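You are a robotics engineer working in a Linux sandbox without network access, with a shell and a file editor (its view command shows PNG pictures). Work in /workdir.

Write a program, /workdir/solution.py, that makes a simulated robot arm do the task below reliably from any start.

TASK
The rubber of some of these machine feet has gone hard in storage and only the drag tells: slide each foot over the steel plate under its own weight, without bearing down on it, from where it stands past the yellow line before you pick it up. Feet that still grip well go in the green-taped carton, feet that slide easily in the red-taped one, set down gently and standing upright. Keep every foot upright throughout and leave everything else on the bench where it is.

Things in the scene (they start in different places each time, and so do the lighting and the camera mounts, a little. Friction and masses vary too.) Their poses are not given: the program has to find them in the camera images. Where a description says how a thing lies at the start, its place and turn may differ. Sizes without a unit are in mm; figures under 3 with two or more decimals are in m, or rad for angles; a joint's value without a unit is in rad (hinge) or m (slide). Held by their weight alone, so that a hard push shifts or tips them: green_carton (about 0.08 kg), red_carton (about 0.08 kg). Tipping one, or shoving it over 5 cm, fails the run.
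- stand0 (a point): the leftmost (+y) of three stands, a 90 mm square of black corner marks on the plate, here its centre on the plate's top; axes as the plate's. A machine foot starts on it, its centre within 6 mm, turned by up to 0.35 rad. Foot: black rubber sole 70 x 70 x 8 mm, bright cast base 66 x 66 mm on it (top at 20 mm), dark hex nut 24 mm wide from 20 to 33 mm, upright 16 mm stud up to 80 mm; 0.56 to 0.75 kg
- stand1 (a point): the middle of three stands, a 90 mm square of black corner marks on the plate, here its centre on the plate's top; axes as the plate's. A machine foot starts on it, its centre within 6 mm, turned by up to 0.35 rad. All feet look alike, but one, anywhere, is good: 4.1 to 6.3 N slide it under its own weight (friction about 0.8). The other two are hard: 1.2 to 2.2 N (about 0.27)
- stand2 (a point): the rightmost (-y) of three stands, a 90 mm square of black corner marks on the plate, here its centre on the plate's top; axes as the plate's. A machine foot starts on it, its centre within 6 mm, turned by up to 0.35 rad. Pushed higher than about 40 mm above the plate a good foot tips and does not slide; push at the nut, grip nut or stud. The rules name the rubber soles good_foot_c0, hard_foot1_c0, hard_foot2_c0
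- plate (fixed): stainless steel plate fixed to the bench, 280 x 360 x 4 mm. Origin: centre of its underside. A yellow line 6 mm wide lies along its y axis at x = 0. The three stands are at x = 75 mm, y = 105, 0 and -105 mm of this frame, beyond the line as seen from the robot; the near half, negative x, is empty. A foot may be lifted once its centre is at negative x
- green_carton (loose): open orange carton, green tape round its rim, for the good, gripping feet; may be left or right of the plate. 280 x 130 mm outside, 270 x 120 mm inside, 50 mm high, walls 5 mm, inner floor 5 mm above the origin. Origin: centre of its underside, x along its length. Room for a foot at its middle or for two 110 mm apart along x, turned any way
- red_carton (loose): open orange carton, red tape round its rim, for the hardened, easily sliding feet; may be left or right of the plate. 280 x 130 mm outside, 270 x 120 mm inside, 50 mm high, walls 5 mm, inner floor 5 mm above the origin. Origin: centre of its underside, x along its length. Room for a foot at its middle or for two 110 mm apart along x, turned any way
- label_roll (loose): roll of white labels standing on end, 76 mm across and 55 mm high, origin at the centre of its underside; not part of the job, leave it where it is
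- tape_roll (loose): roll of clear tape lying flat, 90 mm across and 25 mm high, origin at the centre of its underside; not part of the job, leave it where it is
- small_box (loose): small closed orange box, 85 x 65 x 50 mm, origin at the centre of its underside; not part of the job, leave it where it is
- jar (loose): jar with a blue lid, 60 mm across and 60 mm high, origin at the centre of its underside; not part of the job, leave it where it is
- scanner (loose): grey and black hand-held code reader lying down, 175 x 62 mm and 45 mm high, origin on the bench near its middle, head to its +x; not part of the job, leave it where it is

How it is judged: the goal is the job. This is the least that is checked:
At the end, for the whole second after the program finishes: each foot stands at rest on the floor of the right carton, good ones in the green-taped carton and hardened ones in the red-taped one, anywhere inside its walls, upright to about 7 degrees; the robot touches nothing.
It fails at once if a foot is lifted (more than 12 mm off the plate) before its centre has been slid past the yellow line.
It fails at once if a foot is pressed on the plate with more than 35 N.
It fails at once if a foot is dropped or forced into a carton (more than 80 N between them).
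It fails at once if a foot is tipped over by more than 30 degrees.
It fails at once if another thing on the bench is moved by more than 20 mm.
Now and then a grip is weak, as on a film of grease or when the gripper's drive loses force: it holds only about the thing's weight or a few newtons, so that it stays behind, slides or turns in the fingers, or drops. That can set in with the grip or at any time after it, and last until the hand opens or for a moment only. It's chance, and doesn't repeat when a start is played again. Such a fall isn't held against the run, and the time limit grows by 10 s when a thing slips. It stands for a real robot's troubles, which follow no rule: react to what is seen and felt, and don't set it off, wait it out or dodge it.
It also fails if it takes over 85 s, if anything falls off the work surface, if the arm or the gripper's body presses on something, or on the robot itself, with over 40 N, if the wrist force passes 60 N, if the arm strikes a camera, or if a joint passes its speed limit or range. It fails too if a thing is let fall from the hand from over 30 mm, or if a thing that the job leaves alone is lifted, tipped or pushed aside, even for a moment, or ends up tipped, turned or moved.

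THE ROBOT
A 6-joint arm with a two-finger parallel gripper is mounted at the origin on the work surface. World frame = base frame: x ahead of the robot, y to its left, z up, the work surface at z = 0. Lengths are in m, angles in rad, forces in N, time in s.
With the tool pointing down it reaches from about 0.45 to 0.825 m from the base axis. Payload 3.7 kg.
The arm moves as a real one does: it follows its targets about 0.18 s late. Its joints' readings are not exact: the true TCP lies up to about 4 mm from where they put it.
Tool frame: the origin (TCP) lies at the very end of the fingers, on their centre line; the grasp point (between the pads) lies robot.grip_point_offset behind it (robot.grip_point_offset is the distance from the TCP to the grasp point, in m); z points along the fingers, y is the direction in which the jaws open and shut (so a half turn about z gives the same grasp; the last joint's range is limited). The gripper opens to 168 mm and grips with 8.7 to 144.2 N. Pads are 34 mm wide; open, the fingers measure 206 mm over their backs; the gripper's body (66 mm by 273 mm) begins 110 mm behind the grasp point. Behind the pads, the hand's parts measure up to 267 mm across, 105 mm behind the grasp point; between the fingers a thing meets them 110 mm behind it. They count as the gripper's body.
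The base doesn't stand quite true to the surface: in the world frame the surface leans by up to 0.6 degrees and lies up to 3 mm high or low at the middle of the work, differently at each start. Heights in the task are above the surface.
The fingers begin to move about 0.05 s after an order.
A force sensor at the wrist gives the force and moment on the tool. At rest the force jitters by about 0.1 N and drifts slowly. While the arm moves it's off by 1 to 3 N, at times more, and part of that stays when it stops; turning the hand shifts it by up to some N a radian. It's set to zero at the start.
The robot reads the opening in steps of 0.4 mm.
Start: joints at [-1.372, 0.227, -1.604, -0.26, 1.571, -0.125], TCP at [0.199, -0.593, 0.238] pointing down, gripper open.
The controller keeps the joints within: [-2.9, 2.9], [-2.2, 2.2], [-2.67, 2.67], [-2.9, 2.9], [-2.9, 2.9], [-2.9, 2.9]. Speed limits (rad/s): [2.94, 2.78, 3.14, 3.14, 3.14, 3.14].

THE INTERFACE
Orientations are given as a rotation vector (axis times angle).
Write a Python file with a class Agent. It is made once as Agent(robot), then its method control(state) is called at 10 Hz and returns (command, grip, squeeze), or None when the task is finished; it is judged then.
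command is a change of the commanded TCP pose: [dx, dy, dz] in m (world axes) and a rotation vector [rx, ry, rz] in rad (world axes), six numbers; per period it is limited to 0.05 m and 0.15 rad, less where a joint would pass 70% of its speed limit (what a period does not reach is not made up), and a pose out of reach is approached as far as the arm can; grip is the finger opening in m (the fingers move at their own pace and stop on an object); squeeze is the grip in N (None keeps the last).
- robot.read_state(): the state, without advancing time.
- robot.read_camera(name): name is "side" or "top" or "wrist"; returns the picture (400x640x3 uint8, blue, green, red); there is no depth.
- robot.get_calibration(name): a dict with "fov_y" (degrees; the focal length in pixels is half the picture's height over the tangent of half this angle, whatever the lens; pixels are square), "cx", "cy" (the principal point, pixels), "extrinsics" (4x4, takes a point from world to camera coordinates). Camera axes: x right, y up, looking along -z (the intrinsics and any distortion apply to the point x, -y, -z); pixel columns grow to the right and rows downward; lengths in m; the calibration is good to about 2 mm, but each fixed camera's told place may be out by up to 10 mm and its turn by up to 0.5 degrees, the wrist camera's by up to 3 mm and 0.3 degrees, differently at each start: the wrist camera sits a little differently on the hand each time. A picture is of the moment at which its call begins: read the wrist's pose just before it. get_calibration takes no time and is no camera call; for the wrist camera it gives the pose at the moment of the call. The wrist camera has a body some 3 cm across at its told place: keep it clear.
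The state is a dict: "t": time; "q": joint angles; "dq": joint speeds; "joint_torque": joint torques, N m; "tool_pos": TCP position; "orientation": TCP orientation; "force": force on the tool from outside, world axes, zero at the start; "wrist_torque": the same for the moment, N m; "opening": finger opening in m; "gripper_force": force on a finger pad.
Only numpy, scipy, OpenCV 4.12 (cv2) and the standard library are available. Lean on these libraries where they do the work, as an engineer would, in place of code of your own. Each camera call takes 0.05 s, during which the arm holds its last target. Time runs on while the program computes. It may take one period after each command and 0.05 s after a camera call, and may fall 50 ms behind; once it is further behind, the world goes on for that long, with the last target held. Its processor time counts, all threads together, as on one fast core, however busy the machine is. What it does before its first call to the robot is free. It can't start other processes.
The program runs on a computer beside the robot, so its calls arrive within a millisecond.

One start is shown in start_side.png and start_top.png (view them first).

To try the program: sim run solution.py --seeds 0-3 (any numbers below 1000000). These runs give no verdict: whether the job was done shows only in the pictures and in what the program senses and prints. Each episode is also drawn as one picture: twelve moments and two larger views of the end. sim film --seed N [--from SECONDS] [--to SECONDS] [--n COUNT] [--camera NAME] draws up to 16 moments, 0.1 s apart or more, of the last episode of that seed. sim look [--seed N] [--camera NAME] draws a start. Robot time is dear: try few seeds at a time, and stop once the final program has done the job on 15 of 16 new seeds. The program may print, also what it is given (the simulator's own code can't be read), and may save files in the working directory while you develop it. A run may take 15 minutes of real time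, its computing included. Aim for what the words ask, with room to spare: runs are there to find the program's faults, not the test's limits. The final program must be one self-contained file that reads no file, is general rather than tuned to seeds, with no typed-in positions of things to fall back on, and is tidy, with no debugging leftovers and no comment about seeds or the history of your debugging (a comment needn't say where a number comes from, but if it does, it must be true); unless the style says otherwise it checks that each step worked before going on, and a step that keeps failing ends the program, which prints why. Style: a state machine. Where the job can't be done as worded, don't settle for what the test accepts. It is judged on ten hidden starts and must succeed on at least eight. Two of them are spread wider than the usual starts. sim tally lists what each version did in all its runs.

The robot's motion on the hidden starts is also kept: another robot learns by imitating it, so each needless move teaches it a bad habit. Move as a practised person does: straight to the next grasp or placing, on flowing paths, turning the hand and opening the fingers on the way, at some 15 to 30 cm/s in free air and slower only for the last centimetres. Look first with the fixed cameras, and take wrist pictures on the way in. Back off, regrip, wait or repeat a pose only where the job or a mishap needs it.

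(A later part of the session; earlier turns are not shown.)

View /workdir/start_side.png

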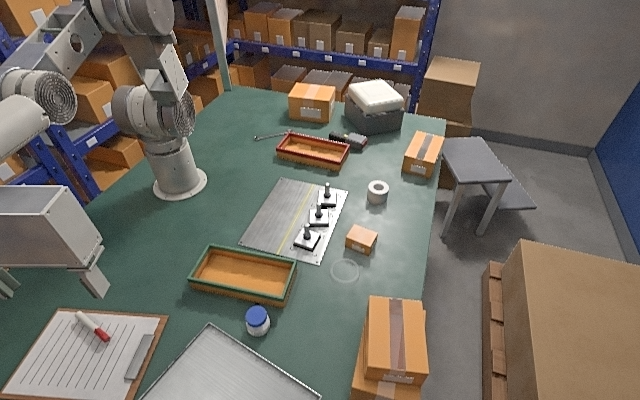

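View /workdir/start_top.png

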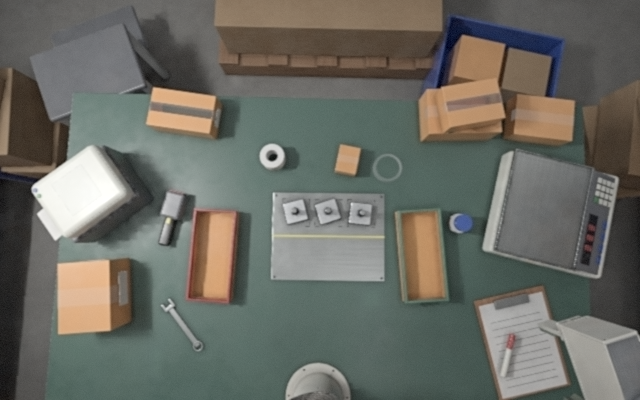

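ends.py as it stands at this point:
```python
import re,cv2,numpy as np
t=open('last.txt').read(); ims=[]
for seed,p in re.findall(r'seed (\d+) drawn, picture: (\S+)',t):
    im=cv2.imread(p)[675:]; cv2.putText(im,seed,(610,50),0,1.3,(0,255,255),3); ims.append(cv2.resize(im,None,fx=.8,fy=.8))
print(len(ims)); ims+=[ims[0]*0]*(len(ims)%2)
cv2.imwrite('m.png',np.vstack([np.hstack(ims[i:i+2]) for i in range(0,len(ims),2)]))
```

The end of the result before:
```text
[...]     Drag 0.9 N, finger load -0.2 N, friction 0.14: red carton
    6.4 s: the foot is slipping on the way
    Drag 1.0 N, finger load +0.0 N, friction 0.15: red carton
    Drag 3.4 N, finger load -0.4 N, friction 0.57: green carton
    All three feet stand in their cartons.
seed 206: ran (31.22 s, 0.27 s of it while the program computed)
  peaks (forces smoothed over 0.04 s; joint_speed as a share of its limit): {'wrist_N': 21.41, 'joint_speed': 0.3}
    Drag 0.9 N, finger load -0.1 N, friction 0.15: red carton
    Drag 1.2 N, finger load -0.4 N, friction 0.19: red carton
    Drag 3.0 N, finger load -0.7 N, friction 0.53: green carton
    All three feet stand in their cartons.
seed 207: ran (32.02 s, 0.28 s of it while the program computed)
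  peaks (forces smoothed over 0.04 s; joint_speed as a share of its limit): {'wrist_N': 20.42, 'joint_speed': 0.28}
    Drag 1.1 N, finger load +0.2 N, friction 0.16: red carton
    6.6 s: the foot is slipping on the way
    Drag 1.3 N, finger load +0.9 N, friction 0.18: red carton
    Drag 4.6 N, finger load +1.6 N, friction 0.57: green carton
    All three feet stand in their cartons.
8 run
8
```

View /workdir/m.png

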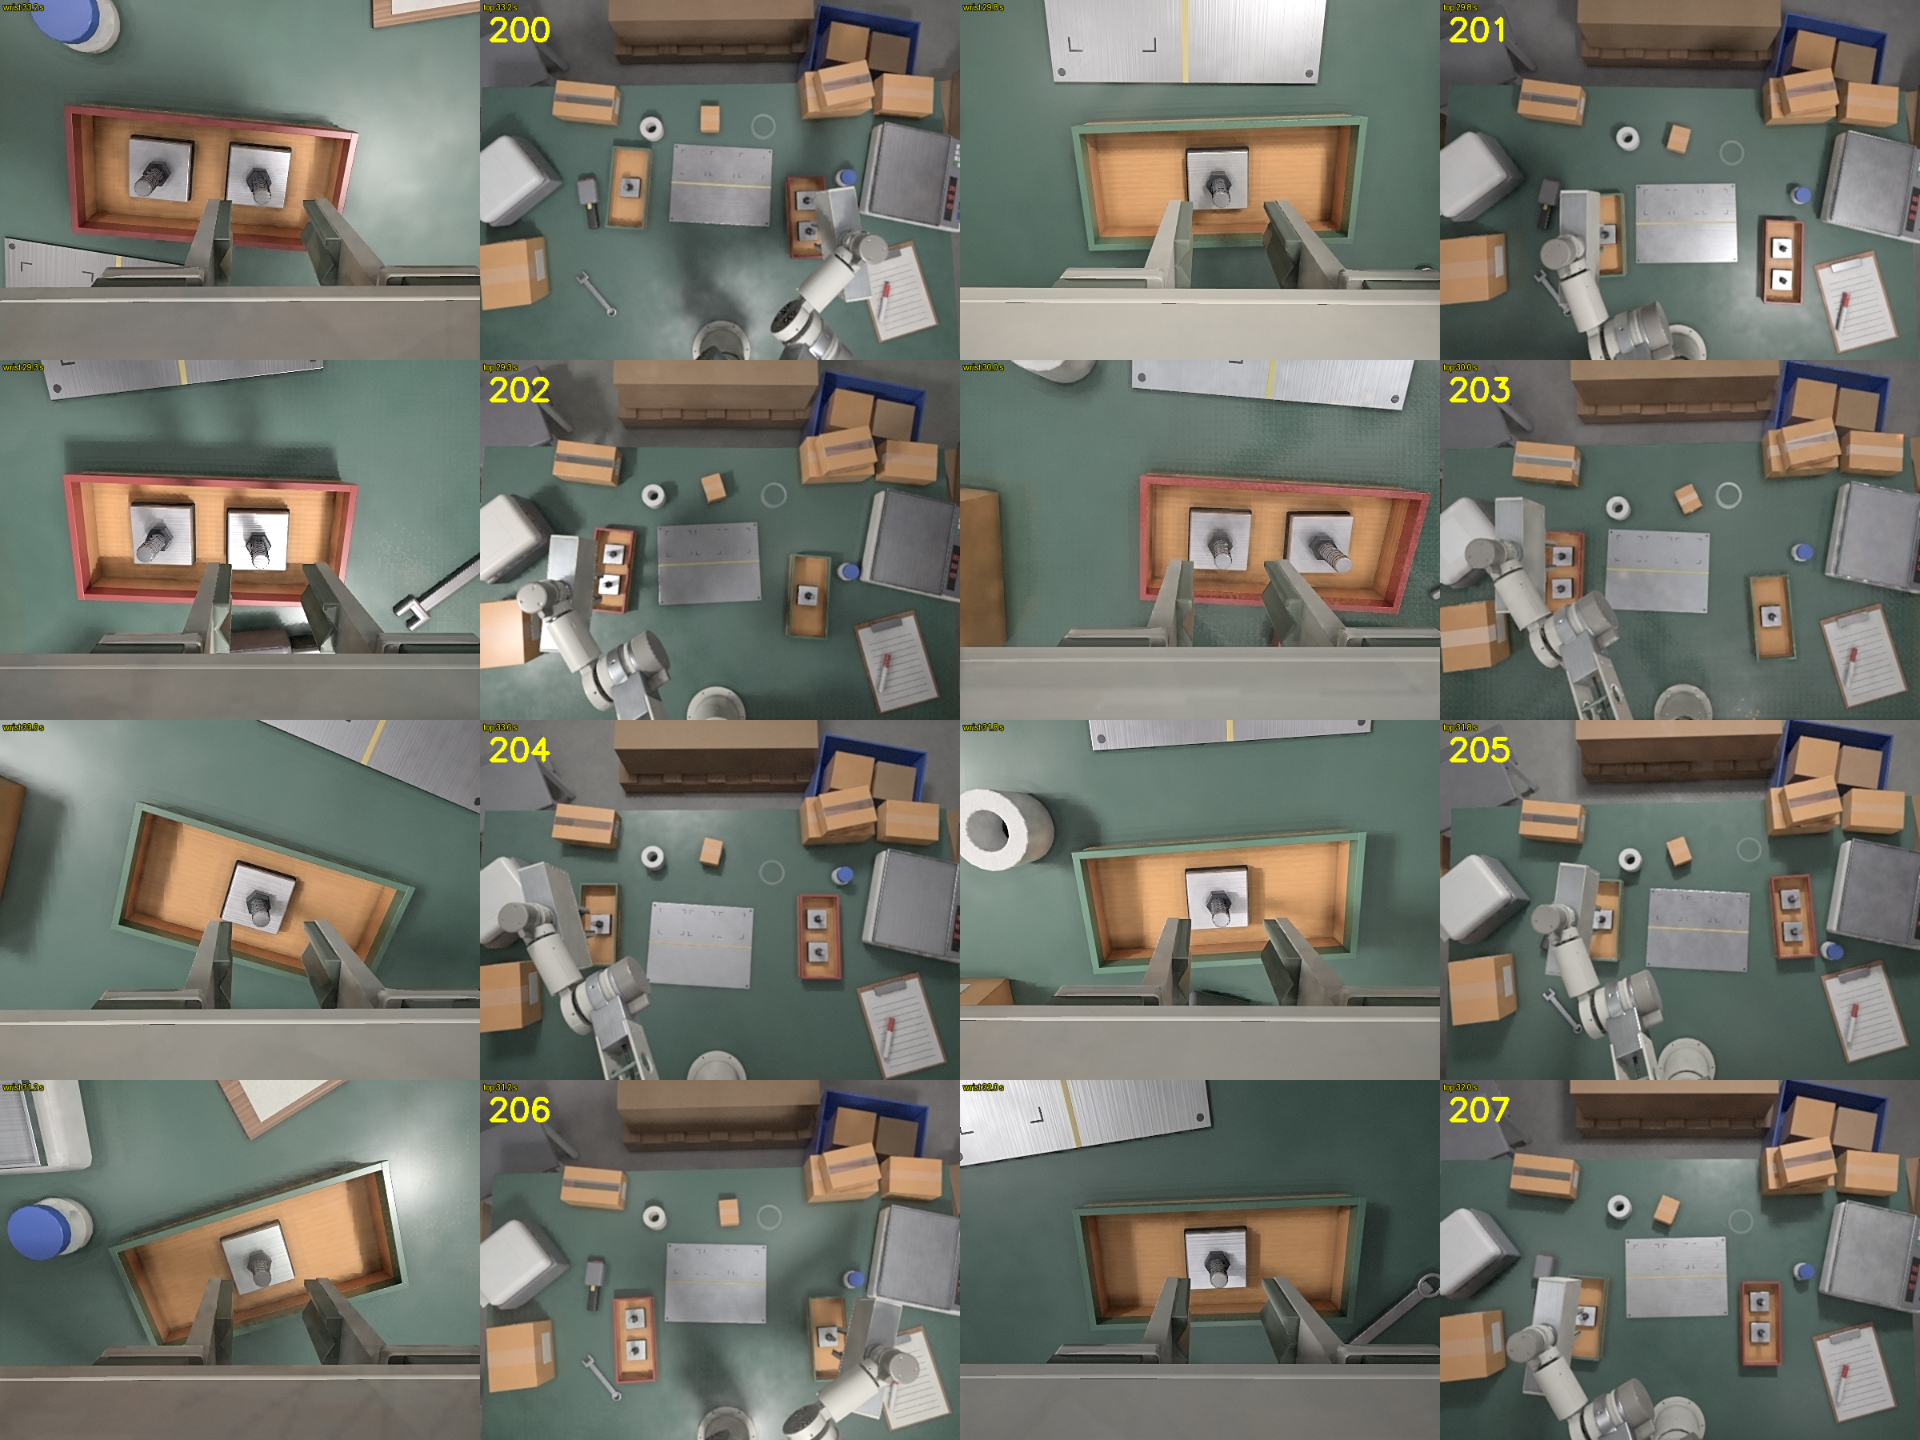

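```bash
cd /workdir; md5sum solution.py; sim run solution.py --seeds 208-215 | tee last.txt | grep -v "printed\|drawn"; python3 ends.py
```

```text
75195427d213e20e1bc18cf7a848c8aa  solution.py
seed 208: ran (31.92 s, 0.28 s of it while the program computed)
  peaks (forces smoothed over 0.04 s; joint_speed as a share of its limit): {'wrist_N': 19.14, 'joint_speed': 0.29}
    Drag 1.3 N, finger load +1.1 N, friction 0.17: red carton
    Drag 3.5 N, finger load -0.1 N, friction 0.54: green carton
    15.0 s: the foot is slipping on the way
    Drag 1.2 N, finger load -0.2 N, friction 0.20: red carton
    All three feet stand in their cartons.
seed 209: ran (30.12 s, 0.28 s of it while the program computed)
  peaks (forces smoothed over 0.04 s; joint_speed as a share of its limit): {'wrist_N': 14.35, 'joint_speed': 0.22}
    Drag 1.0 N, finger load +1.3 N, friction 0.13: red carton
    Drag 3.5 N, finger load +1.0 N, friction 0.48: green carton
    Drag 1.1 N, finger load +0.9 N, friction 0.16: red carton
    All three feet stand in their cartons.
seed 210: ran (34.02 s, 0.27 s of it while the program computed)
  peaks (forces smoothed over 0.04 s; joint_speed as a share of its limit): {'wrist_N': 17.74, 'joint_speed': 0.23}
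    Drag 1.1 N, finger load +0.7 N, friction 0.16: red carton
    Drag 0.9 N, finger load -0.8 N, friction 0.15: red carton
    Drag 3.2 N, finger load +0.5 N, friction 0.46: green carton
    26.1 s: the foot is slipping on the way
    All three feet stand in their cartons.
seed 211: ran (29.22 s, 0.28 s of it while the program computed)
  peaks (forces smoothed over 0.04 s; joint_speed as a share of its limit): {'wrist_N': 12.99, 'joint_speed': 0.23}
    Drag 0.9 N, finger load +0.4 N, friction 0.13: red carton
    Drag 1.0 N, finger load +0.2 N, friction 0.15: red carton
    Drag 3.3 N, finger load +1.0 N, friction 0.44: green carton
    All three feet stand in their cartons.
seed 212: ran (37.32 s, 0.27 s of it while the program computed)
  peaks (forces smoothed over 0.04 s; joint_speed as a share of its limit): {'wrist_N': 22.3, 'joint_speed': 0.29}
    Drag 1.1 N, finger load -0.2 N, friction 0.17: red carton
    7.0 s: the foot is slipping on the way
    Drag 2.7 N, finger load -0.6 N, friction 0.46: green carton
    18.4 s: the foot is slipping on the way
    Drag 0.8 N, finger load -0.3 N, friction 0.13: red carton
    All three feet stand in their cartons.
seed 213: ran (33.71 s, 0.26 s of it while the program computed)
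  peaks (forces smoothed over 0.04 s; joint_speed as a share of its limit): {'wrist_N': 18.69, 'joint_speed': 0.25}
    Drag 3.0 N, finger load -0.3 N, friction 0.49: green carton
    6.9 s: the foot is slipping on the way
    Drag 0.6 N, finger load -0.3 N, friction 0.11: red carton
    Drag 1.1 N, finger load -0.3 N, friction 0.17: red carton
    All three feet stand in their cartons.
seed 214: ran (31.24 s, 0.29 s of it while the program computed)
  peaks (forces smoothed over 0.04 s; joint_speed as a share of its limit): {'wrist_N': 13.73, 'joint_speed': 0.2}
    Drag 0.7 N, finger load +0.1 N, friction 0.11: red carton
    Drag 2.1 N, finger load -0.7 N, friction 0.37: green carton
    Drag 1.0 N, finger load +0.2 N, friction 0.15: red carton
    All three feet stand in their cartons.
seed 215: ran (30.72 s, 0.27 s of it while the program computed)
  peaks (forces smoothed over 0.04 s; joint_speed as a share of its limit): {'wrist_N': 16.53, 'joint_speed': 0.28}
    Drag 1.1 N, finger load +0.8 N, friction 0.15: red carton
    Drag 1.0 N, finger load +0.2 N, friction 0.16: red carton
    Drag 4.3 N, finger load +1.9 N, friction 0.52: green carton
    All three feet stand in their cartons.
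8 run
8
```

View /workdir/m.png

```bash
cd /workdir; sim tally; cat solution.py
```

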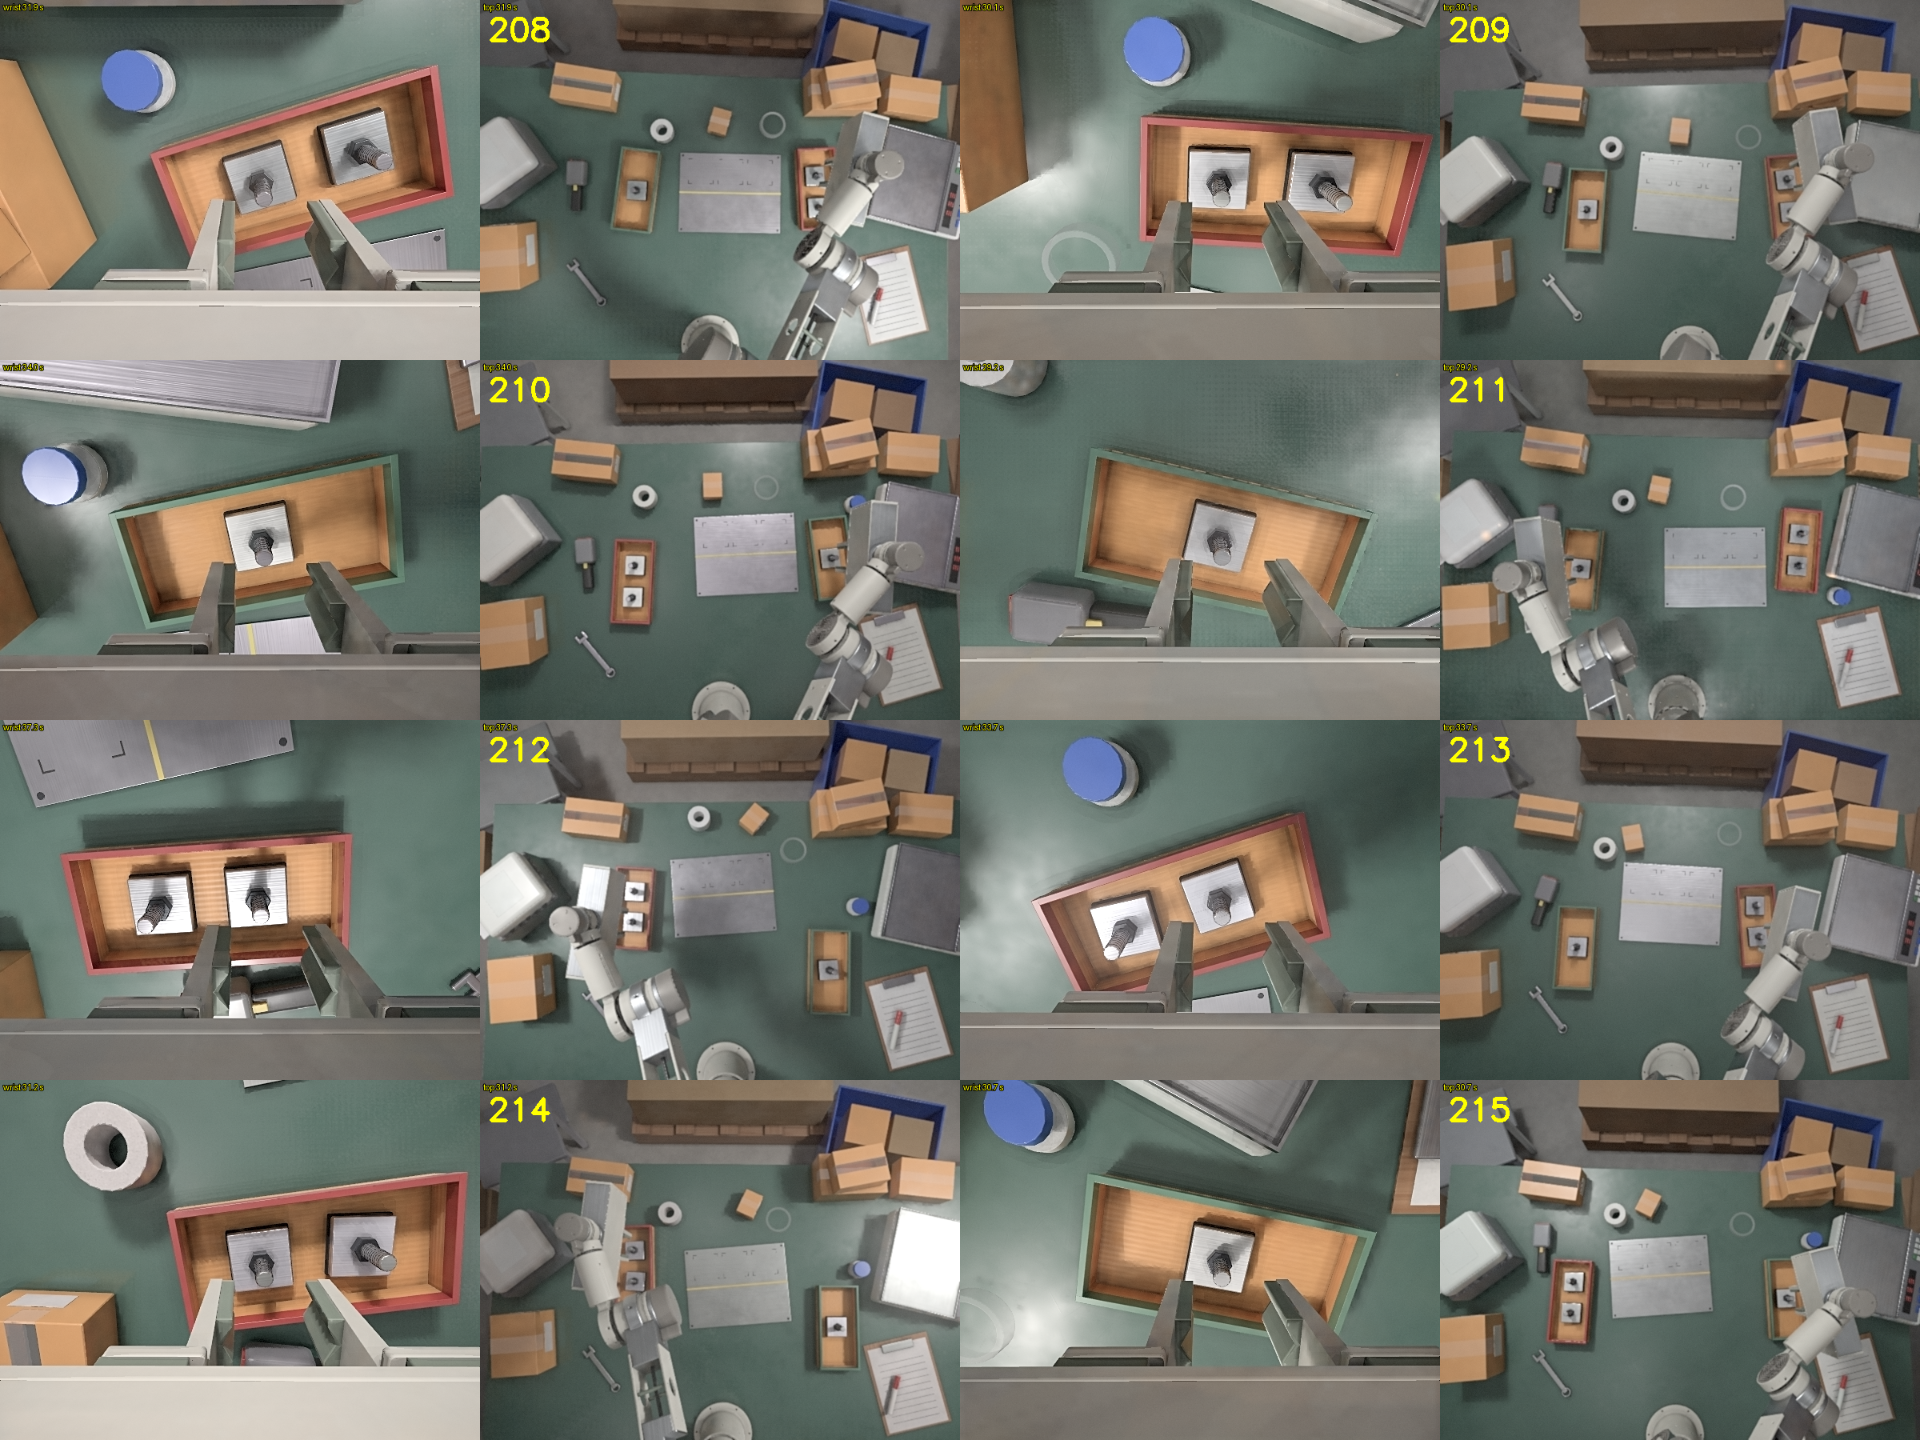

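```text
versions 1-2: 43 runs
version 3, dev.py: 2 runs, on seeds 0-1; peak wrist force 18 N, highest fall 0 mm, largest shift of a thing to be left alone 0 mm
version 4, dev.py: 1 runs, on seeds 0; peak wrist force 7 N, highest fall 1 mm, largest shift of a thing to be left alone 0 mm
version 5, dev.py: 1 runs, on seeds 0; peak wrist force 61 N, highest fall 0 mm, largest shift of a thing to be left alone 44 mm
version 6, dev.py: 4 runs, on seeds 2-5; peak wrist force 18 N, highest fall 2 mm, largest shift of a thing to be left alone 0 mm
version 7, dev.py: 2 runs, on seeds 0,5; peak wrist force 6 N, highest fall 0 mm, largest shift of a thing to be left alone 0 mm
version 8, dev.py: 2 runs, on seeds 0,5; peak wrist force 5 N, highest fall 0 mm, largest shift of a thing to be left alone 0 mm
version 9, dev.py: 2 runs, on seeds 6-7; peak wrist force 63 N, highest fall 36 mm, largest shift of a thing to be left alone 0 mm
version 10, dev.py: 2 runs, on seeds 6-7; peak wrist force 49 N, highest fall 51 mm, largest shift of a thing to be left alone 0 mm
version 11, dev.py: 1 runs, on seeds 0; peak wrist force 8 N, highest fall 37 mm, largest shift of a thing to be left alone 0 mm
version 12, dev.py: 8 runs, on seeds 100-107; peak wrist force 24 N, highest fall 0 mm, largest shift of a thing to be left alone 0 mm
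version 13, dev.py: 4 runs, on seeds 2-5; peak wrist force 9 N, highest fall 12 mm, largest shift of a thing to be left alone 0 mm
version 14, solution.py as it stands: 16 runs, on seeds 200-215; peak wrist force 26 N, highest fall 0 mm, largest shift of a thing to be left alone 0 mm
"""Sort three machine feet by their drag on a steel plate.

For each foot the open hand comes down round the nut, one finger tows the foot
past the yellow line while the wrist sensor reads the drag, the fingers close,
and the foot is carried to its carton and set down by touch.

A pose is an array (x, y, z, yaw) in the world frame.  The hand's yaw is the
direction in which its jaws open.
"""
from collections import deque
from dataclasses import dataclass
from enum import Enum, auto

import cv2
import numpy as np
from scipy.optimize import least_squares
from scipy.spatial.transform import Rotation

# The things on the bench, in m and N.
PLATE_SIZE, PLATE_TOP = (0.280, 0.360), 0.004
STANDS = [(0.075, y, 0.0) for y in (0.105, 0.0, -0.105)]
CARTON_INSIDE, CARTON_RIM, CARTON_FLOOR = (0.270, 0.120), 0.050, 0.005
FOOT_HEIGHT, NUT_TOP, NUT_RADIUS = 0.080, 0.033, 0.014
FOOT_WEIGHT = 6.4

# The arm and the hand, in s, m and N.
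PERIOD = 0.1
HAND_DOWN = np.array([[0.0, -1.0, 0.0], [-1.0, 0.0, 0.0], [0.0, 0.0, -1.0]])  # at zero yaw
SENSOR_TO_TIP = 0.287
OPENING = 0.054
NUT_OPENING = (0.0185, 0.030)   # what the grooved pads read on the nut; less on the stud
EMPTY_OPENING = 0.008
SQUEEZE = 20.0                  # ample for the weight, yet a foot that meets something can give way

# Heights of the fingertips above the surface a foot stands on, in m.
NUT_LEVEL = 0.025
CARRY_LEVEL = 0.088
STUD_CLEAR = 0.100
TRAVEL_LEVEL = 0.135

# Speeds, in m/s and rad/s.
FAST, CARRY, NEAR, SLOW, TOW, TOUCH = 0.27, 0.21, 0.15, 0.06, 0.05, 0.015
TURN_SPEED = 0.8

# The drag test, in m and N.
PAST_LINE = -0.025              # plate x at which a foot is picked up
NUT_PLAY = OPENING / 2 - 0.011  # how far the open hand leads a nut that its far finger bears on
RUN_UP = 0.010
SHORTEST_TEST = 0.06
LEAST_DRAG = 0.4
GOOD_FRICTION = 0.30            # sliding, hard feet measure about 0.16 and good ones about 0.5
TOW_RISE = 0.0008               # over a whole slide; a level finger comes to bear on the foot
GIVE, GIVE_RATE = 1e-4, 2e-5    # the hand rises by so many m per N of load, at once and per period

# Carrying and setting down, in m, rad and N.
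SLOT_SPACING, SLOT_LIMIT = 0.110, 0.085
FOOT_BERTH = 0.095              # between the centres of a carried foot and a standing one
OVER_WALL, OFF_WALL = 0.080, 0.125  # a foot's distance from a carton's centre line
MAX_HAND_YAW = 0.3              # keeps the long gripper body away from things beside the cartons
SET_DOWN_LOAD = -1.5            # the hand carries no more than this once a foot stands
BUMP = 6.0                      # an upward force that means a collision

MAX_PICTURES = 8
MAX_MISHAPS = 6


# ---------------------------------------------------------------- geometry

def rot_z(angle):
    return Rotation.from_rotvec([0.0, 0.0, angle]).as_matrix()


def to_world(pose, points):
    return np.asarray(points, float) @ rot_z(pose[3]).T + pose[:3]


def to_local(pose, points):
    return (np.asarray(points, float) - pose[:3]) @ rot_z(pose[3])


def raised(pose, height):
    return pose + [0.0, 0.0, height, 0.0]


def flat_distance(a, b):
    return float(np.linalg.norm(a[:2] - b[:2]))


def within(rectangle, size, pose):
    return bool(np.all(np.abs(to_local(rectangle, pose[:3])[:2]) < np.divide(size, 2)))


def square_turn(angle):
    """The smallest turn that leaves a square looking as if it were turned by `angle`."""
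    return (angle + np.pi / 4) % (np.pi / 2) - np.pi / 4


def prism(radius, sides, bottom, top, turn=0.0):
    angles = turn + np.arange(sides) * 2 * np.pi / sides
    return np.array([(radius * np.cos(a), radius * np.sin(a), z) for z in (bottom, top) for a in angles])


def outline(size, height, count=32):
    """Points along the +x, +y, -x and -y sides of a rectangle, and their outward normals."""
    along = np.linspace(-0.45, 0.45, count)
    points, normals = [], []
    for sign in (1, -1):
        points += [(sign * size[0] / 2, k * size[1], height) for k in along]
        points += [(k * size[0], sign * size[1] / 2, height) for k in along]
        normals += [(sign, 0.0, 0.0)] * count + [(0.0, sign, 0.0)] * count
    return np.array(points), np.array(normals)


# ------------------------------------------------------------------ vision

# Sole, base, base top, nut, stud and stud top with their shades of grey, in drawing order.
FOOT_PARTS = [(prism(0.0495, 4, 0.000, 0.008, np.pi / 4), 0),
              (prism(0.0467, 4, 0.008, 0.020, np.pi / 4), 150),
              (prism(0.0467, 4, 0.020, 0.020, np.pi / 4), 210),
              (prism(NUT_RADIUS, 6, 0.020, NUT_TOP), 40),
              (prism(0.008, 12, NUT_TOP, FOOT_HEIGHT), 70),
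              (prism(0.008, 12, FOOT_HEIGHT, FOOT_HEIGHT), 150)]


def fill_hull(canvas, pixels, shade):
    hull = cv2.convexHull(np.round(pixels * 16).astype(np.int32))
    cv2.fillConvexPoly(canvas, hull, shade, cv2.LINE_8, 4)


def pick(channel, pixels):
    pixels = pixels.astype(np.float32)
    return cv2.remap(channel, pixels[..., 0], pixels[..., 1], cv2.INTER_LINEAR)


def edge_directions(image, knee):
    """The gradient, levelled off to unit length where it is steeper than `knee`."""
    image = cv2.GaussianBlur(image.astype(np.float32), (0, 0), 0.8)
    slope = np.dstack([cv2.Sobel(image, cv2.CV_32F, 1, 0), cv2.Sobel(image, cv2.CV_32F, 0, 1)]) / 8
    return slope / np.sqrt(slope[..., :1] ** 2 + slope[..., 1:] ** 2 + knee ** 2)


class View:
    """One picture, its calibration, and colour channels that shadows hardly change."""

    def __init__(self, image, calibration):
        extrinsics = np.array(calibration["extrinsics"], float)
        self.rotation = extrinsics[:3, :3]
        self.eye = -self.rotation.T @ extrinsics[:3, 3]
        self.focal = image.shape[0] / 2 / np.tan(np.radians(calibration["fov_y"]) / 2)
        self.centre = np.array([calibration["cx"], calibration["cy"]])
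        blue, green, red = cv2.split(image.astype(np.float32) + 8)
        self.bright = blue + green + red
        self.red = (red - green) / self.bright
        self.yellow = (green - blue) / self.bright
        self.free = np.ones_like(self.bright)

    def project(self, points):
        seen = (points - self.eye) @ self.rotation.T
        return self.centre + self.focal * seen[..., :2] * [1, -1] / -seen[..., 2:]

    def point_at(self, pixel, height):
        ray = np.append((pixel - self.centre) * [1, -1] / self.focal, -1) @ self.rotation
        return self.eye + ray * (height - self.eye[2]) / ray[2]

    def hide(self, points):
        """Leave the convex body with these corners out of all fits, if it is in front of the camera."""
        if np.all((self.eye - points) @ self.rotation[2] > 0.03):
            fill_hull(self.free, self.project(points), 0)

    def hide_foot(self, pose):
        self.hide(to_world(pose, prism(0.052, 4, 0.0, 0.020, np.pi / 4)))
        self.hide(to_world(pose, prism(0.012, 6, 0.020, FOOT_HEIGHT)))

    def hide_hand(self, state):
        gap = state["opening"] / 2
        finger = np.array([(x, gap + y, z) for x in (-0.020, 0.020)
                           for y, z in ((-0.003, 0.003), (0.022, 0.003), (-0.003, -0.12), (0.035, -0.12))])
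        body = np.array([(x, y, z) for x in (-0.036, 0.036) for y in (-0.14, 0.14) for z in (-0.118, -0.16)])
        for part in (finger, finger * [1, -1, 1], body):
            self.hide(state["tool_pos"] + Rotation.from_rotvec(state["orientation"]).apply(part))


def search_rectangles(view, channel, size, height, count):
    """Poses of the rectangles on the bench within whose four sides `channel` rises most."""
    step = 0.005
    xs, ys = np.meshgrid(np.arange(-0.6, 0.45, step), np.arange(-0.75, 0.75, step), indexing="ij")
    grid = np.dstack([xs, ys, np.zeros_like(xs)])
    nx, ny = (round(length / step / 2) for length in size)
    middle = view.point_at(view.centre, height)
    peaks = []
    for yaw in np.linspace(-0.5, 0.5, 21):
        points = to_world(np.append(middle, yaw), grid)
        flat = pick(channel, view.project(points))
        fall_x = cv2.blur(np.roll(flat, 2, 0) - np.roll(flat, -2, 0), (2 * ny - 3, 1))
        fall_y = cv2.blur(np.roll(flat, 2, 1) - np.roll(flat, -2, 1), (1, 2 * nx - 3))
        sides = np.array([np.roll(fall_x, -nx, 0), -np.roll(fall_x, nx, 0),
                          np.roll(fall_y, -ny, 1), -np.roll(fall_y, ny, 1)])
        score = 3 * sides.min(0) + sides.mean(0)
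        for _ in range(count):
            i, j = np.unravel_index(score.argmax(), score.shape)
            peaks.append((score[i, j], np.append(points[i, j], yaw)))
            score[max(i - nx, 0):i + nx, max(j - ny, 0):j + ny] = -np.inf
    found = []
    for _, pose in sorted(peaks, key=lambda peak: -peak[0]):
        if all(flat_distance(pose, other) > min(size) for other in found):
            found.append(pose)
    return found[:count]


def find_edges(view, channel, points, normals, reach, least):
    """Where `channel` falls most along each normal, within `reach` pixels and by more than `least`."""
    pixels = view.project(points)
    along = view.project(points + 0.001 * np.cross(normals, [0, 0, 1])) - pixels
    along /= np.linalg.norm(along, axis=1, keepdims=True)
    across = along[:, ::-1] * [1, -1]
    across *= np.sign(((view.project(points + 0.001 * normals) - pixels) * across).sum(1, keepdims=True))
    offsets = np.arange(-reach, reach + 0.1, 0.25)
    lines = pixels[:, None] + offsets[:, None] * across[:, None]
    smooth = cv2.GaussianBlur(channel, (0, 0), 0.8)
    fall = pick(smooth, lines - 0.75 * across[:, None]) - pick(smooth, lines + 0.75 * across[:, None])
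    edges = pixels + offsets[fall.argmax(1), None] * across
    usable = (pick(view.free, lines).min(1) > 0.99) & (fall.max(1) > least)
    return edges, across, usable


def fit_outline(view, model, guess, passes, slack, tolerance):
    """Fit a rectangle's pose to the picture in `passes` of (channel, reach in pixels, least fall).

    `slack` says how far each coordinate may be expected to lie from `guess`.  Returns the
    pose and, for each side, the share of its length seen within `tolerance` pixels of it.
    """
    points, normals = model
    pose = guess
    for channel, reach, least in passes:
        edges, across, usable = find_edges(view, channel, to_world(pose, points), normals @ rot_z(pose[3]).T,
                                           reach, least)

        def misfit(trial):
            return ((view.project(to_world(trial, points)) - edges) * across).sum(1) * usable

        pose = least_squares(lambda trial: np.append(misfit(trial), (trial - guess) / slack), pose,
                             loss="soft_l1", f_scale=0.3, x_scale=[1, 1, 1, 10], max_nfev=15).x
    return pose, (usable & (np.abs(misfit(pose)) < tolerance)).reshape(4, -1).mean(1)


def fit_plate(view, guess, reach):
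    """Find the plate's edges by colour, then sharpen the fit by brightness where the light allows."""
    model, slack = outline(PLATE_SIZE, 0.0), np.array([0.02, 0.02, 0.01, 0.05])
    rough, rough_seen = fit_outline(view, model, guess, [(view.red, reach, 0.002), (view.red, 4, 0.002)], slack, 1.5)
    sharp, sharp_seen = fit_outline(view, model, rough, [(view.bright, 2.5, 3.0)], slack, 1.5)
    return (sharp, sharp_seen) if np.all(sharp_seen >= 0.6 * rough_seen) else (rough, rough_seen)


def fit_carton(view, guess, reach, tolerance):
    """Fit the rim, at its known height, to where the orange inside ends."""
    inside = np.minimum(view.yellow, 0.08)
    passes = [(inside, reach, 0.005), (inside, 4, 0.005)]
    slack = np.array([0.01, 0.01, 1e-5, 0.02])
    return fit_outline(view, outline(CARTON_INSIDE, CARTON_RIM), guess, passes, slack, tolerance)


def locate_carton(view, guess, reach, turn):
    """The carton's pose in a wrist picture, within `reach` and `turn` of `guess`, or None."""
    step, rim, band = 0.002, 3, 10
    margin = round(reach / step)
    nx, ny = (round(length / step / 2) + rim for length in CARTON_INSIDE)
    pattern = np.full((2 * nx, 2 * ny), -2.0, np.float32)
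    pattern[rim:-rim, rim:-rim] = 1.0
    pattern[rim + band:-rim - band, rim + band:-rim - band] = 0.0
    xs, ys = np.meshgrid(*(step * (np.arange(-n - margin, n + margin) + 0.5) for n in (nx, ny)), indexing="ij")
    grid = np.dstack([xs, ys, np.full_like(xs, CARTON_RIM)])
    # Opening the picture removes the narrow orange strip that is the outside of the near wall.
    orange = np.where(view.free > 0, np.clip((view.yellow - 0.06) / 0.02, -1, 1), 1)
    orange = cv2.morphologyEx(orange, cv2.MORPH_OPEN, np.ones((17, 17), np.uint8)) * view.free
    matches = []
    for yaw in np.arange(-turn, turn + 0.01, 0.05):
        pose = guess + [0.0, 0.0, 0.0, yaw]
        flat = pick(orange, view.project(to_world(pose, grid)))
        _, score, _, (j, i) = cv2.minMaxLoc(cv2.matchTemplate(flat, pattern, cv2.TM_CCORR))
        matches.append((score, np.append(to_world(pose, [step * (i - margin), step * (j - margin), 0.0]), pose[3])))
    pose, seen = fit_carton(view, max(matches, key=lambda match: match[0])[1], 6, 4)
    return pose if max(seen[1], seen[3]) > 0.35 and max(seen[0], seen[2]) > 0.3 else None


def match_foot(view, field, guess, reach, turns):
    """Slide drawings of an upright foot, turned by `turns`, over the edge directions `field`."""
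    base_top = guess[:3] + [0.0, 0.0, 0.020]
    pixel = view.project(base_top)
    scale = view.focal / np.linalg.norm(view.eye - base_top)
< truncated lines 303-549 >
...ht."""
        for other in self.feet:
            if other is not self.foot:
                view.hide_foot(other.pose)
        pose = find_foot(view, self.foot.pose, reach, turn)
        if pose is not None:
            self.foot.pose = pose
        return pose is not None

    def sight_carton(self, view):
        """Update the pose of the foot's carton from a wrist picture, and say whether it was seen."""
        for foot in self.feet:
            view.hide_foot(foot.pose)
        pose = locate_carton(view, self.carton, *((0.07, 0.3) if self.disturbed else (0.01, 0.0)))
        if pose is not None:
            self.carton[:] = pose
        return pose is not None

    def mishap(self, what, state):
        print(f"{self.sensed['t']:.1f} s: {what}")
        self.foot.mishaps += 1
        if self.foot.mishaps > MAX_MISHAPS:
            raise GiveUp(f"too many mishaps with one foot, the last: {what}")
        return state

    def next_foot(self):
        waiting = [foot for foot in self.feet if not foot.placed]
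        if not waiting:
            return State.FINISH
        self.foot = min(waiting, key=lambda foot: flat_distance(foot.pose, self.hand))
        return State.APPROACH

    def at_level(self, level):
        """The leader's pose, raised if need be to `level` above the ground."""
        leader = self.mover.leader
        return raised(leader, max(self.grounded(leader)[2] + level - leader[2], 0.0))

    def stop_descent(self):
        self.mover.halt(raised(self.mover.target, self.hand[2] - self.mover.position[2]))

    def bumped(self):
        self.mover.halt(raised(self.hand, 0.005))
        return self.mishap("a finger bumped into something", State.SEARCH)

    def follow(self):
        """Wait for the leader to reach the end of its legs; the hand is then still on its way."""
        while self.mover.legs:
            yield

    def settle(self):
        """Wait for the hand to come all but to rest at the end of its path."""
        while not self.mover.arrived:
            yield
        for _ in range(6):
            before = self.sensed["tool_pos"]
            yield
            if np.linalg.norm(self.sensed["tool_pos"] - before) < 0.001:
                return

    # The states.

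    def survey(self):
        for _ in range(MAX_PICTURES):
            scene = survey_bench(View(self.robot.read_camera("top"), self.robot.get_calibration("top")))
            if scene is not None:
                self.plate, self.cartons, poses = scene
                self.feet = [Foot(pose) for pose in poses]
                return self.next_foot()
            yield
        raise GiveUp("the top camera does not show the plate, three feet and both cartons")

    def approach(self):
        self.opening = OPENING
        # The path slopes down from the brow to the gate, which is passed only once the foot is seen.
        gate = raised(self.entry_pose(), STUD_CLEAR - NUT_LEVEL)
        back = (self.mover.leader - gate) * [1, 1, 0, 0]
        brow = raised(gate + back * 0.05 / max(np.linalg.norm(back), 0.05), TRAVEL_LEVEL - STUD_CLEAR)
        self.mover.go((brow, FAST), (gate, NEAR))
        readings = []
        while self.mover.legs:
            yield
            readings.append(self.sensed["force"][2])
        if self.foot.colour is None:
            self.no_load = np.median(readings[-12:])
        for _ in range(MAX_PICTURES):
            view = self.wrist_view()
            if self.foot.colour is None:
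                plate, seen = fit_plate(view, self.plate, 8 if self.registered else 28)
                if min(seen[0], seen[2]) > 0.08 and (self.registered or seen[3] > 0.4):
                    self.register(plate)
            if self.registered and self.sight_foot(view, 0.008, 0.1):
                return State.DESCEND
            yield
        if not self.registered:
            raise GiveUp("the wrist camera does not show the plate's edges")
        return self.mishap("the foot is not where it was", State.SEARCH)

    def descend(self):
        entry = self.entry_pose()
        height = self.mover.leader[2] - entry[2]
        self.mover.go(*[(raised(entry, level), NEAR) for level in (0.065, 0.012) if level < height], (entry, SLOW))
        # A slide flows out of the descent, but fingers that closed while sinking would press the foot down.
        sliding = self.needs_slide()
        for _ in self.follow() if sliding else self.settle():
            yield
            if self.load > BUMP:
                return self.bumped()
        return State.SLIDE if sliding else State.GRIP

    def slide(self):
        start, pose = self.entry_pose(), self.foot.pose
        x, y, _ = to_local(self.plate, pose[:3])
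        # Near the base the slide ends sooner, so that the hand need lean less.
        on_line = to_world(self.plate, [0.0, y, NUT_LEVEL])
        distance = x - np.clip(upright_reach(on_line[2]) - np.hypot(*on_line[:2]), PAST_LINE, PAST_LINE / 2)
        end = self.nut_pose(max(distance, SHORTEST_TEST) if self.foot.colour is None else distance)
        self.mover.go((raised(end, TOW_RISE), TOW))
        free_moments, samples = [], []
        smoothed = 0.0
        for _ in self.settle():
            if not self.mover.legs and flat_distance(self.hand, end) < 0.005:
                break
            moment = (self.sensed["wrist_torque"] @ rot_z(self.plate[3]))[1]
            travel = flat_distance(self.hand, start)
            if travel < RUN_UP / 2:
                free_moments.append(moment)
            else:
                # Finger friction would press the foot down or lift it, so the hand gives way.
                change = 0.5 * (np.clip(self.load, -2.0, 4.0) - smoothed)
                smoothed += change
                self.mover.shift(GIVE * change + GIVE_RATE * smoothed)
            if travel > RUN_UP + 0.012 and flat_distance(self.hand, end) > 0.010:
                samples.append((moment, self.load, self.sensed["gripper_force"]))
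            if np.linalg.norm(self.sensed["force"]) > 3 * BUMP:
                return self.bumped()
            yield
        pose[:2] = (end[:3] + rot_z(self.plate[3])[:, 0] * NUT_PLAY)[:2]
        if self.foot.colour is None:
            # The moment is far steadier than the force while the arm moves.
            moment, load, pad_force = np.mean(samples, axis=0)
            drag = (np.median(free_moments) - moment) / SENSOR_TO_TIP
            if pad_force < 0.05 and drag < LEAST_DRAG:
                return self.mishap("no drag was felt", State.SEARCH)
            friction = drag / (FOOT_WEIGHT + load)
            self.foot.colour = self.judge(friction)
            print(f"Drag {drag:.1f} N, finger load {load:+.1f} N, friction {friction:.2f}: {self.foot.colour} carton")
        return State.GRIP

    def judge(self, friction):
        """The carton for this friction.  A close call is settled by there being just one good foot."""
        known = [foot.colour for foot in self.feet]
        colour = "green" if friction > GOOD_FRICTION else "red"
        implied = "red" if "green" in known else "green" if known.count("red") == 2 else colour
        if implied != colour and abs(friction - GOOD_FRICTION) > 0.25 * GOOD_FRICTION:
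            raise GiveUp(f"a friction of {friction:.2f} does not fit one good foot and two hard ones")
        return implied

    def grip(self):
        self.opening = 0.0
        yield
        self.sight_foot(self.wrist_view(), 0.012, 0.3)
        before = np.inf
        while abs(before - self.sensed["opening"]) > 0.002:
            before = self.sensed["opening"]
            yield
        self.foot.pose[:2] = self.hand[:2]
        self.held_turn = self.foot.pose[3] - self.hand[3]
        if not self.holds_nut():
            if EMPTY_OPENING < self.sensed["opening"] < NUT_OPENING[0]:
                self.foot.pose[2] -= 0.004
            return self.mishap("the grip on the nut is not firm", State.RELEASE)
        if self.needs_slide():
            return self.mishap("the foot is short of the line", State.RELEASE)
        return State.CARRY

    def choose_slot(self):
        """The hand's pose for standing the foot square in a free part of its carton."""
        taken = [to_local(self.carton, foot.pose[:3])[0] for foot in self.feet
                 if foot.placed and foot.colour == self.foot.colour]
        if taken:
            x = np.clip(taken[0] - np.copysign(SLOT_SPACING, taken[0]), -SLOT_LIMIT, SLOT_LIMIT)
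        elif self.foot.colour == "red":
            x = np.copysign(SLOT_SPACING / 2, to_local(self.carton, self.foot.pose[:3])[0])
        else:
            x = 0.0
        yaw = np.clip(square_turn(self.carton[3] - self.held_turn), -MAX_HAND_YAW, MAX_HAND_YAW)
        return np.append(to_world(self.carton, [x, 0.0, CARTON_FLOOR + NUT_LEVEL]), yaw)

    def way_round(self, start, goal):
        """The corner, if one is needed, that takes the carried foot round those still on their stands."""
        a, b = to_local(self.plate, [start[:3], goal[:3]])
        side = np.sign(b[1] - a[1])
        stands = [to_local(self.plate, foot.pose[:3]) for foot in self.feet if foot.colour is None]
        for x, y, _ in sorted(stands, key=lambda stand: -side * stand[1]):
            corner = [x - FOOT_BERTH, y + side * 0.03, b[2]]
            if min(a[1], b[1]) < corner[1] < max(a[1], b[1]):
                share = (corner[1] - a[1]) / (b[1] - a[1])
                if a[0] + share * (b[0] - a[0]) > corner[0]:
                    return [np.append(to_world(self.plate, corner), start[3] + share * (goal[3] - start[3]))]
        return []

    def carry(self):
        start = self.mover.leader
        self.slot = self.choose_slot()
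        over = raised(self.slot, CARRY_LEVEL - NUT_LEVEL)
        way = self.way_round(start, over) + [over]
        # The climb slants towards the carton as far as leaves room to clear its wall.
        slant = np.clip(abs(to_local(self.carton, start[:3])[1]) - 0.15, 0.0, 0.06)
        top = start + (way[0] - start) * slant / max(flat_distance(start, way[0]), 0.06)
        top[2] = over[2]
        climb = [(raised(start, 0.025), NEAR), (top, np.interp(slant, [0.0, 0.06], [NEAR, CARRY]))]
        self.mover.go(*climb, *[(pose, CARRY) for pose in way])
        pictures = 0
        while pictures < MAX_PICTURES:
            yield
            if not self.holds_nut():
                return self.mishap("the foot is slipping on the way", State.RESCUE)
            self.track_held_foot()
            if not self.mover.legs:
                pictures += 1
                if self.sight_carton(self.wrist_view()):
                    self.slot = self.choose_slot()
                    return State.SET_DOWN
        if self.disturbed:
            raise GiveUp("the wrist camera does not show the carton, which may have been moved")
        print("The wrist camera does not show the carton; going by the top camera.")
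        return State.SET_DOWN

    def set_down(self):
        slot = self.slot
        self.mover.go((raised(slot, 0.055), NEAR), (raised(slot, 0.016), NEAR), (raised(slot, 0.008), 0.04),
                      (raised(slot, -0.014), TOUCH))
        while self.mover.legs:
            yield
            self.track_held_foot()
            if self.hand[2] < slot[2] + 0.012 and self.load > SET_DOWN_LOAD:
                self.stop_descent()
                return State.RELEASE
            if not self.holds_nut():
                self.stop_descent()
                return self.mishap("the foot is slipping over the carton", State.RESCUE)
            if self.load > 0.0:
                self.stop_descent()
                return self.mishap("the foot met something above the carton's floor", State.CARRY)
        raise GiveUp("the carton's floor was not felt")

    def rescue(self):
        # A foot that is mostly over the wall already goes on into the carton; any other stays outside.
        stop = self.mover.target.copy()
        x, y, z = to_local(self.carton, stop[:3])
        side = to_local(self.carton, self.hand[:3])[1]
        if within(self.carton, (CARTON_INSIDE[0], 2 * OVER_WALL), self.hand):
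            stop[:2] = self.slot[:2]
            self.mover.halt(self.mover.target)
            self.mover.go((stop, CARRY))
        else:
            stop[:3] = to_world(self.carton, [x, np.copysign(max(abs(y), OFF_WALL), side), z])
            self.mover.halt(stop)
        yield
        for _ in self.settle():
            self.track_held_foot()
            yield
        if not self.holds_foot():
            return State.SEARCH
        # The foot may hang by the very end of its stud, so from there down the ground is felt for.
        ground = self.grounded(stop)
        self.mover.go((raised(ground, min(FOOT_HEIGHT + 0.004, stop[2] - ground[2])), SLOW),
                      (raised(ground, NUT_LEVEL - 0.012), TOUCH))
        while self.load < SET_DOWN_LOAD:
            if not self.mover.legs:
                raise GiveUp("no ground was felt under the slipping foot")
            yield
        self.stop_descent()
        self.track_held_foot()
        return State.RELEASE if self.holds_foot() else State.SEARCH

    def release(self):
        self.opening = OPENING
        self.foot.pose = self.grounded(self.foot.pose)
        home = self.is_home()
        for _ in range(10):
            yield
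            if self.sensed["opening"] > NUT_OPENING[1]:
                break
        else:
            raise GiveUp("the fingers do not open")
        if home:
            self.mover.go((self.at_level(TRAVEL_LEVEL - 0.01), FAST))
        yield
        yield from self.follow()
        if not self.sight_foot(self.wrist_view(), 0.012, 0.4):
            return self.mishap("the foot is not seen standing between the fingers", State.SEARCH)
        self.foot.placed = home
        return self.next_foot() if home else State.DESCEND

    def search(self):
        self.opening = OPENING
        self.foot.pose = self.grounded(self.foot.pose)
        for level, reach in ((TRAVEL_LEVEL, 0.06), (0.2, 0.11)):
            # From a little beyond the foot the fingers are out of the camera's way.
            lookout = np.append(self.foot.pose[:3] + [0.0, reach / 2, level], self.plate[3])
            self.mover.go((self.at_level(TRAVEL_LEVEL - 0.01), NEAR), (lookout, NEAR))
            yield from self.settle()
            view = self.wrist_view()
            if self.sight_foot(view, reach, 0.8):
                self.foot.pose = self.grounded(self.foot.pose)
                self.sight_foot(view, 0.008, 0.1)
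                if self.foot.colour is not None:
                    self.sight_carton(view)
                self.foot.placed = self.is_home()
                return self.next_foot() if self.foot.placed else State.APPROACH
        raise GiveUp("the foot is not standing upright anywhere near where it was lost")

    def finish(self):
        yield from self.settle()
        print("All three feet stand in their cartons.")
        return State.DONE
```

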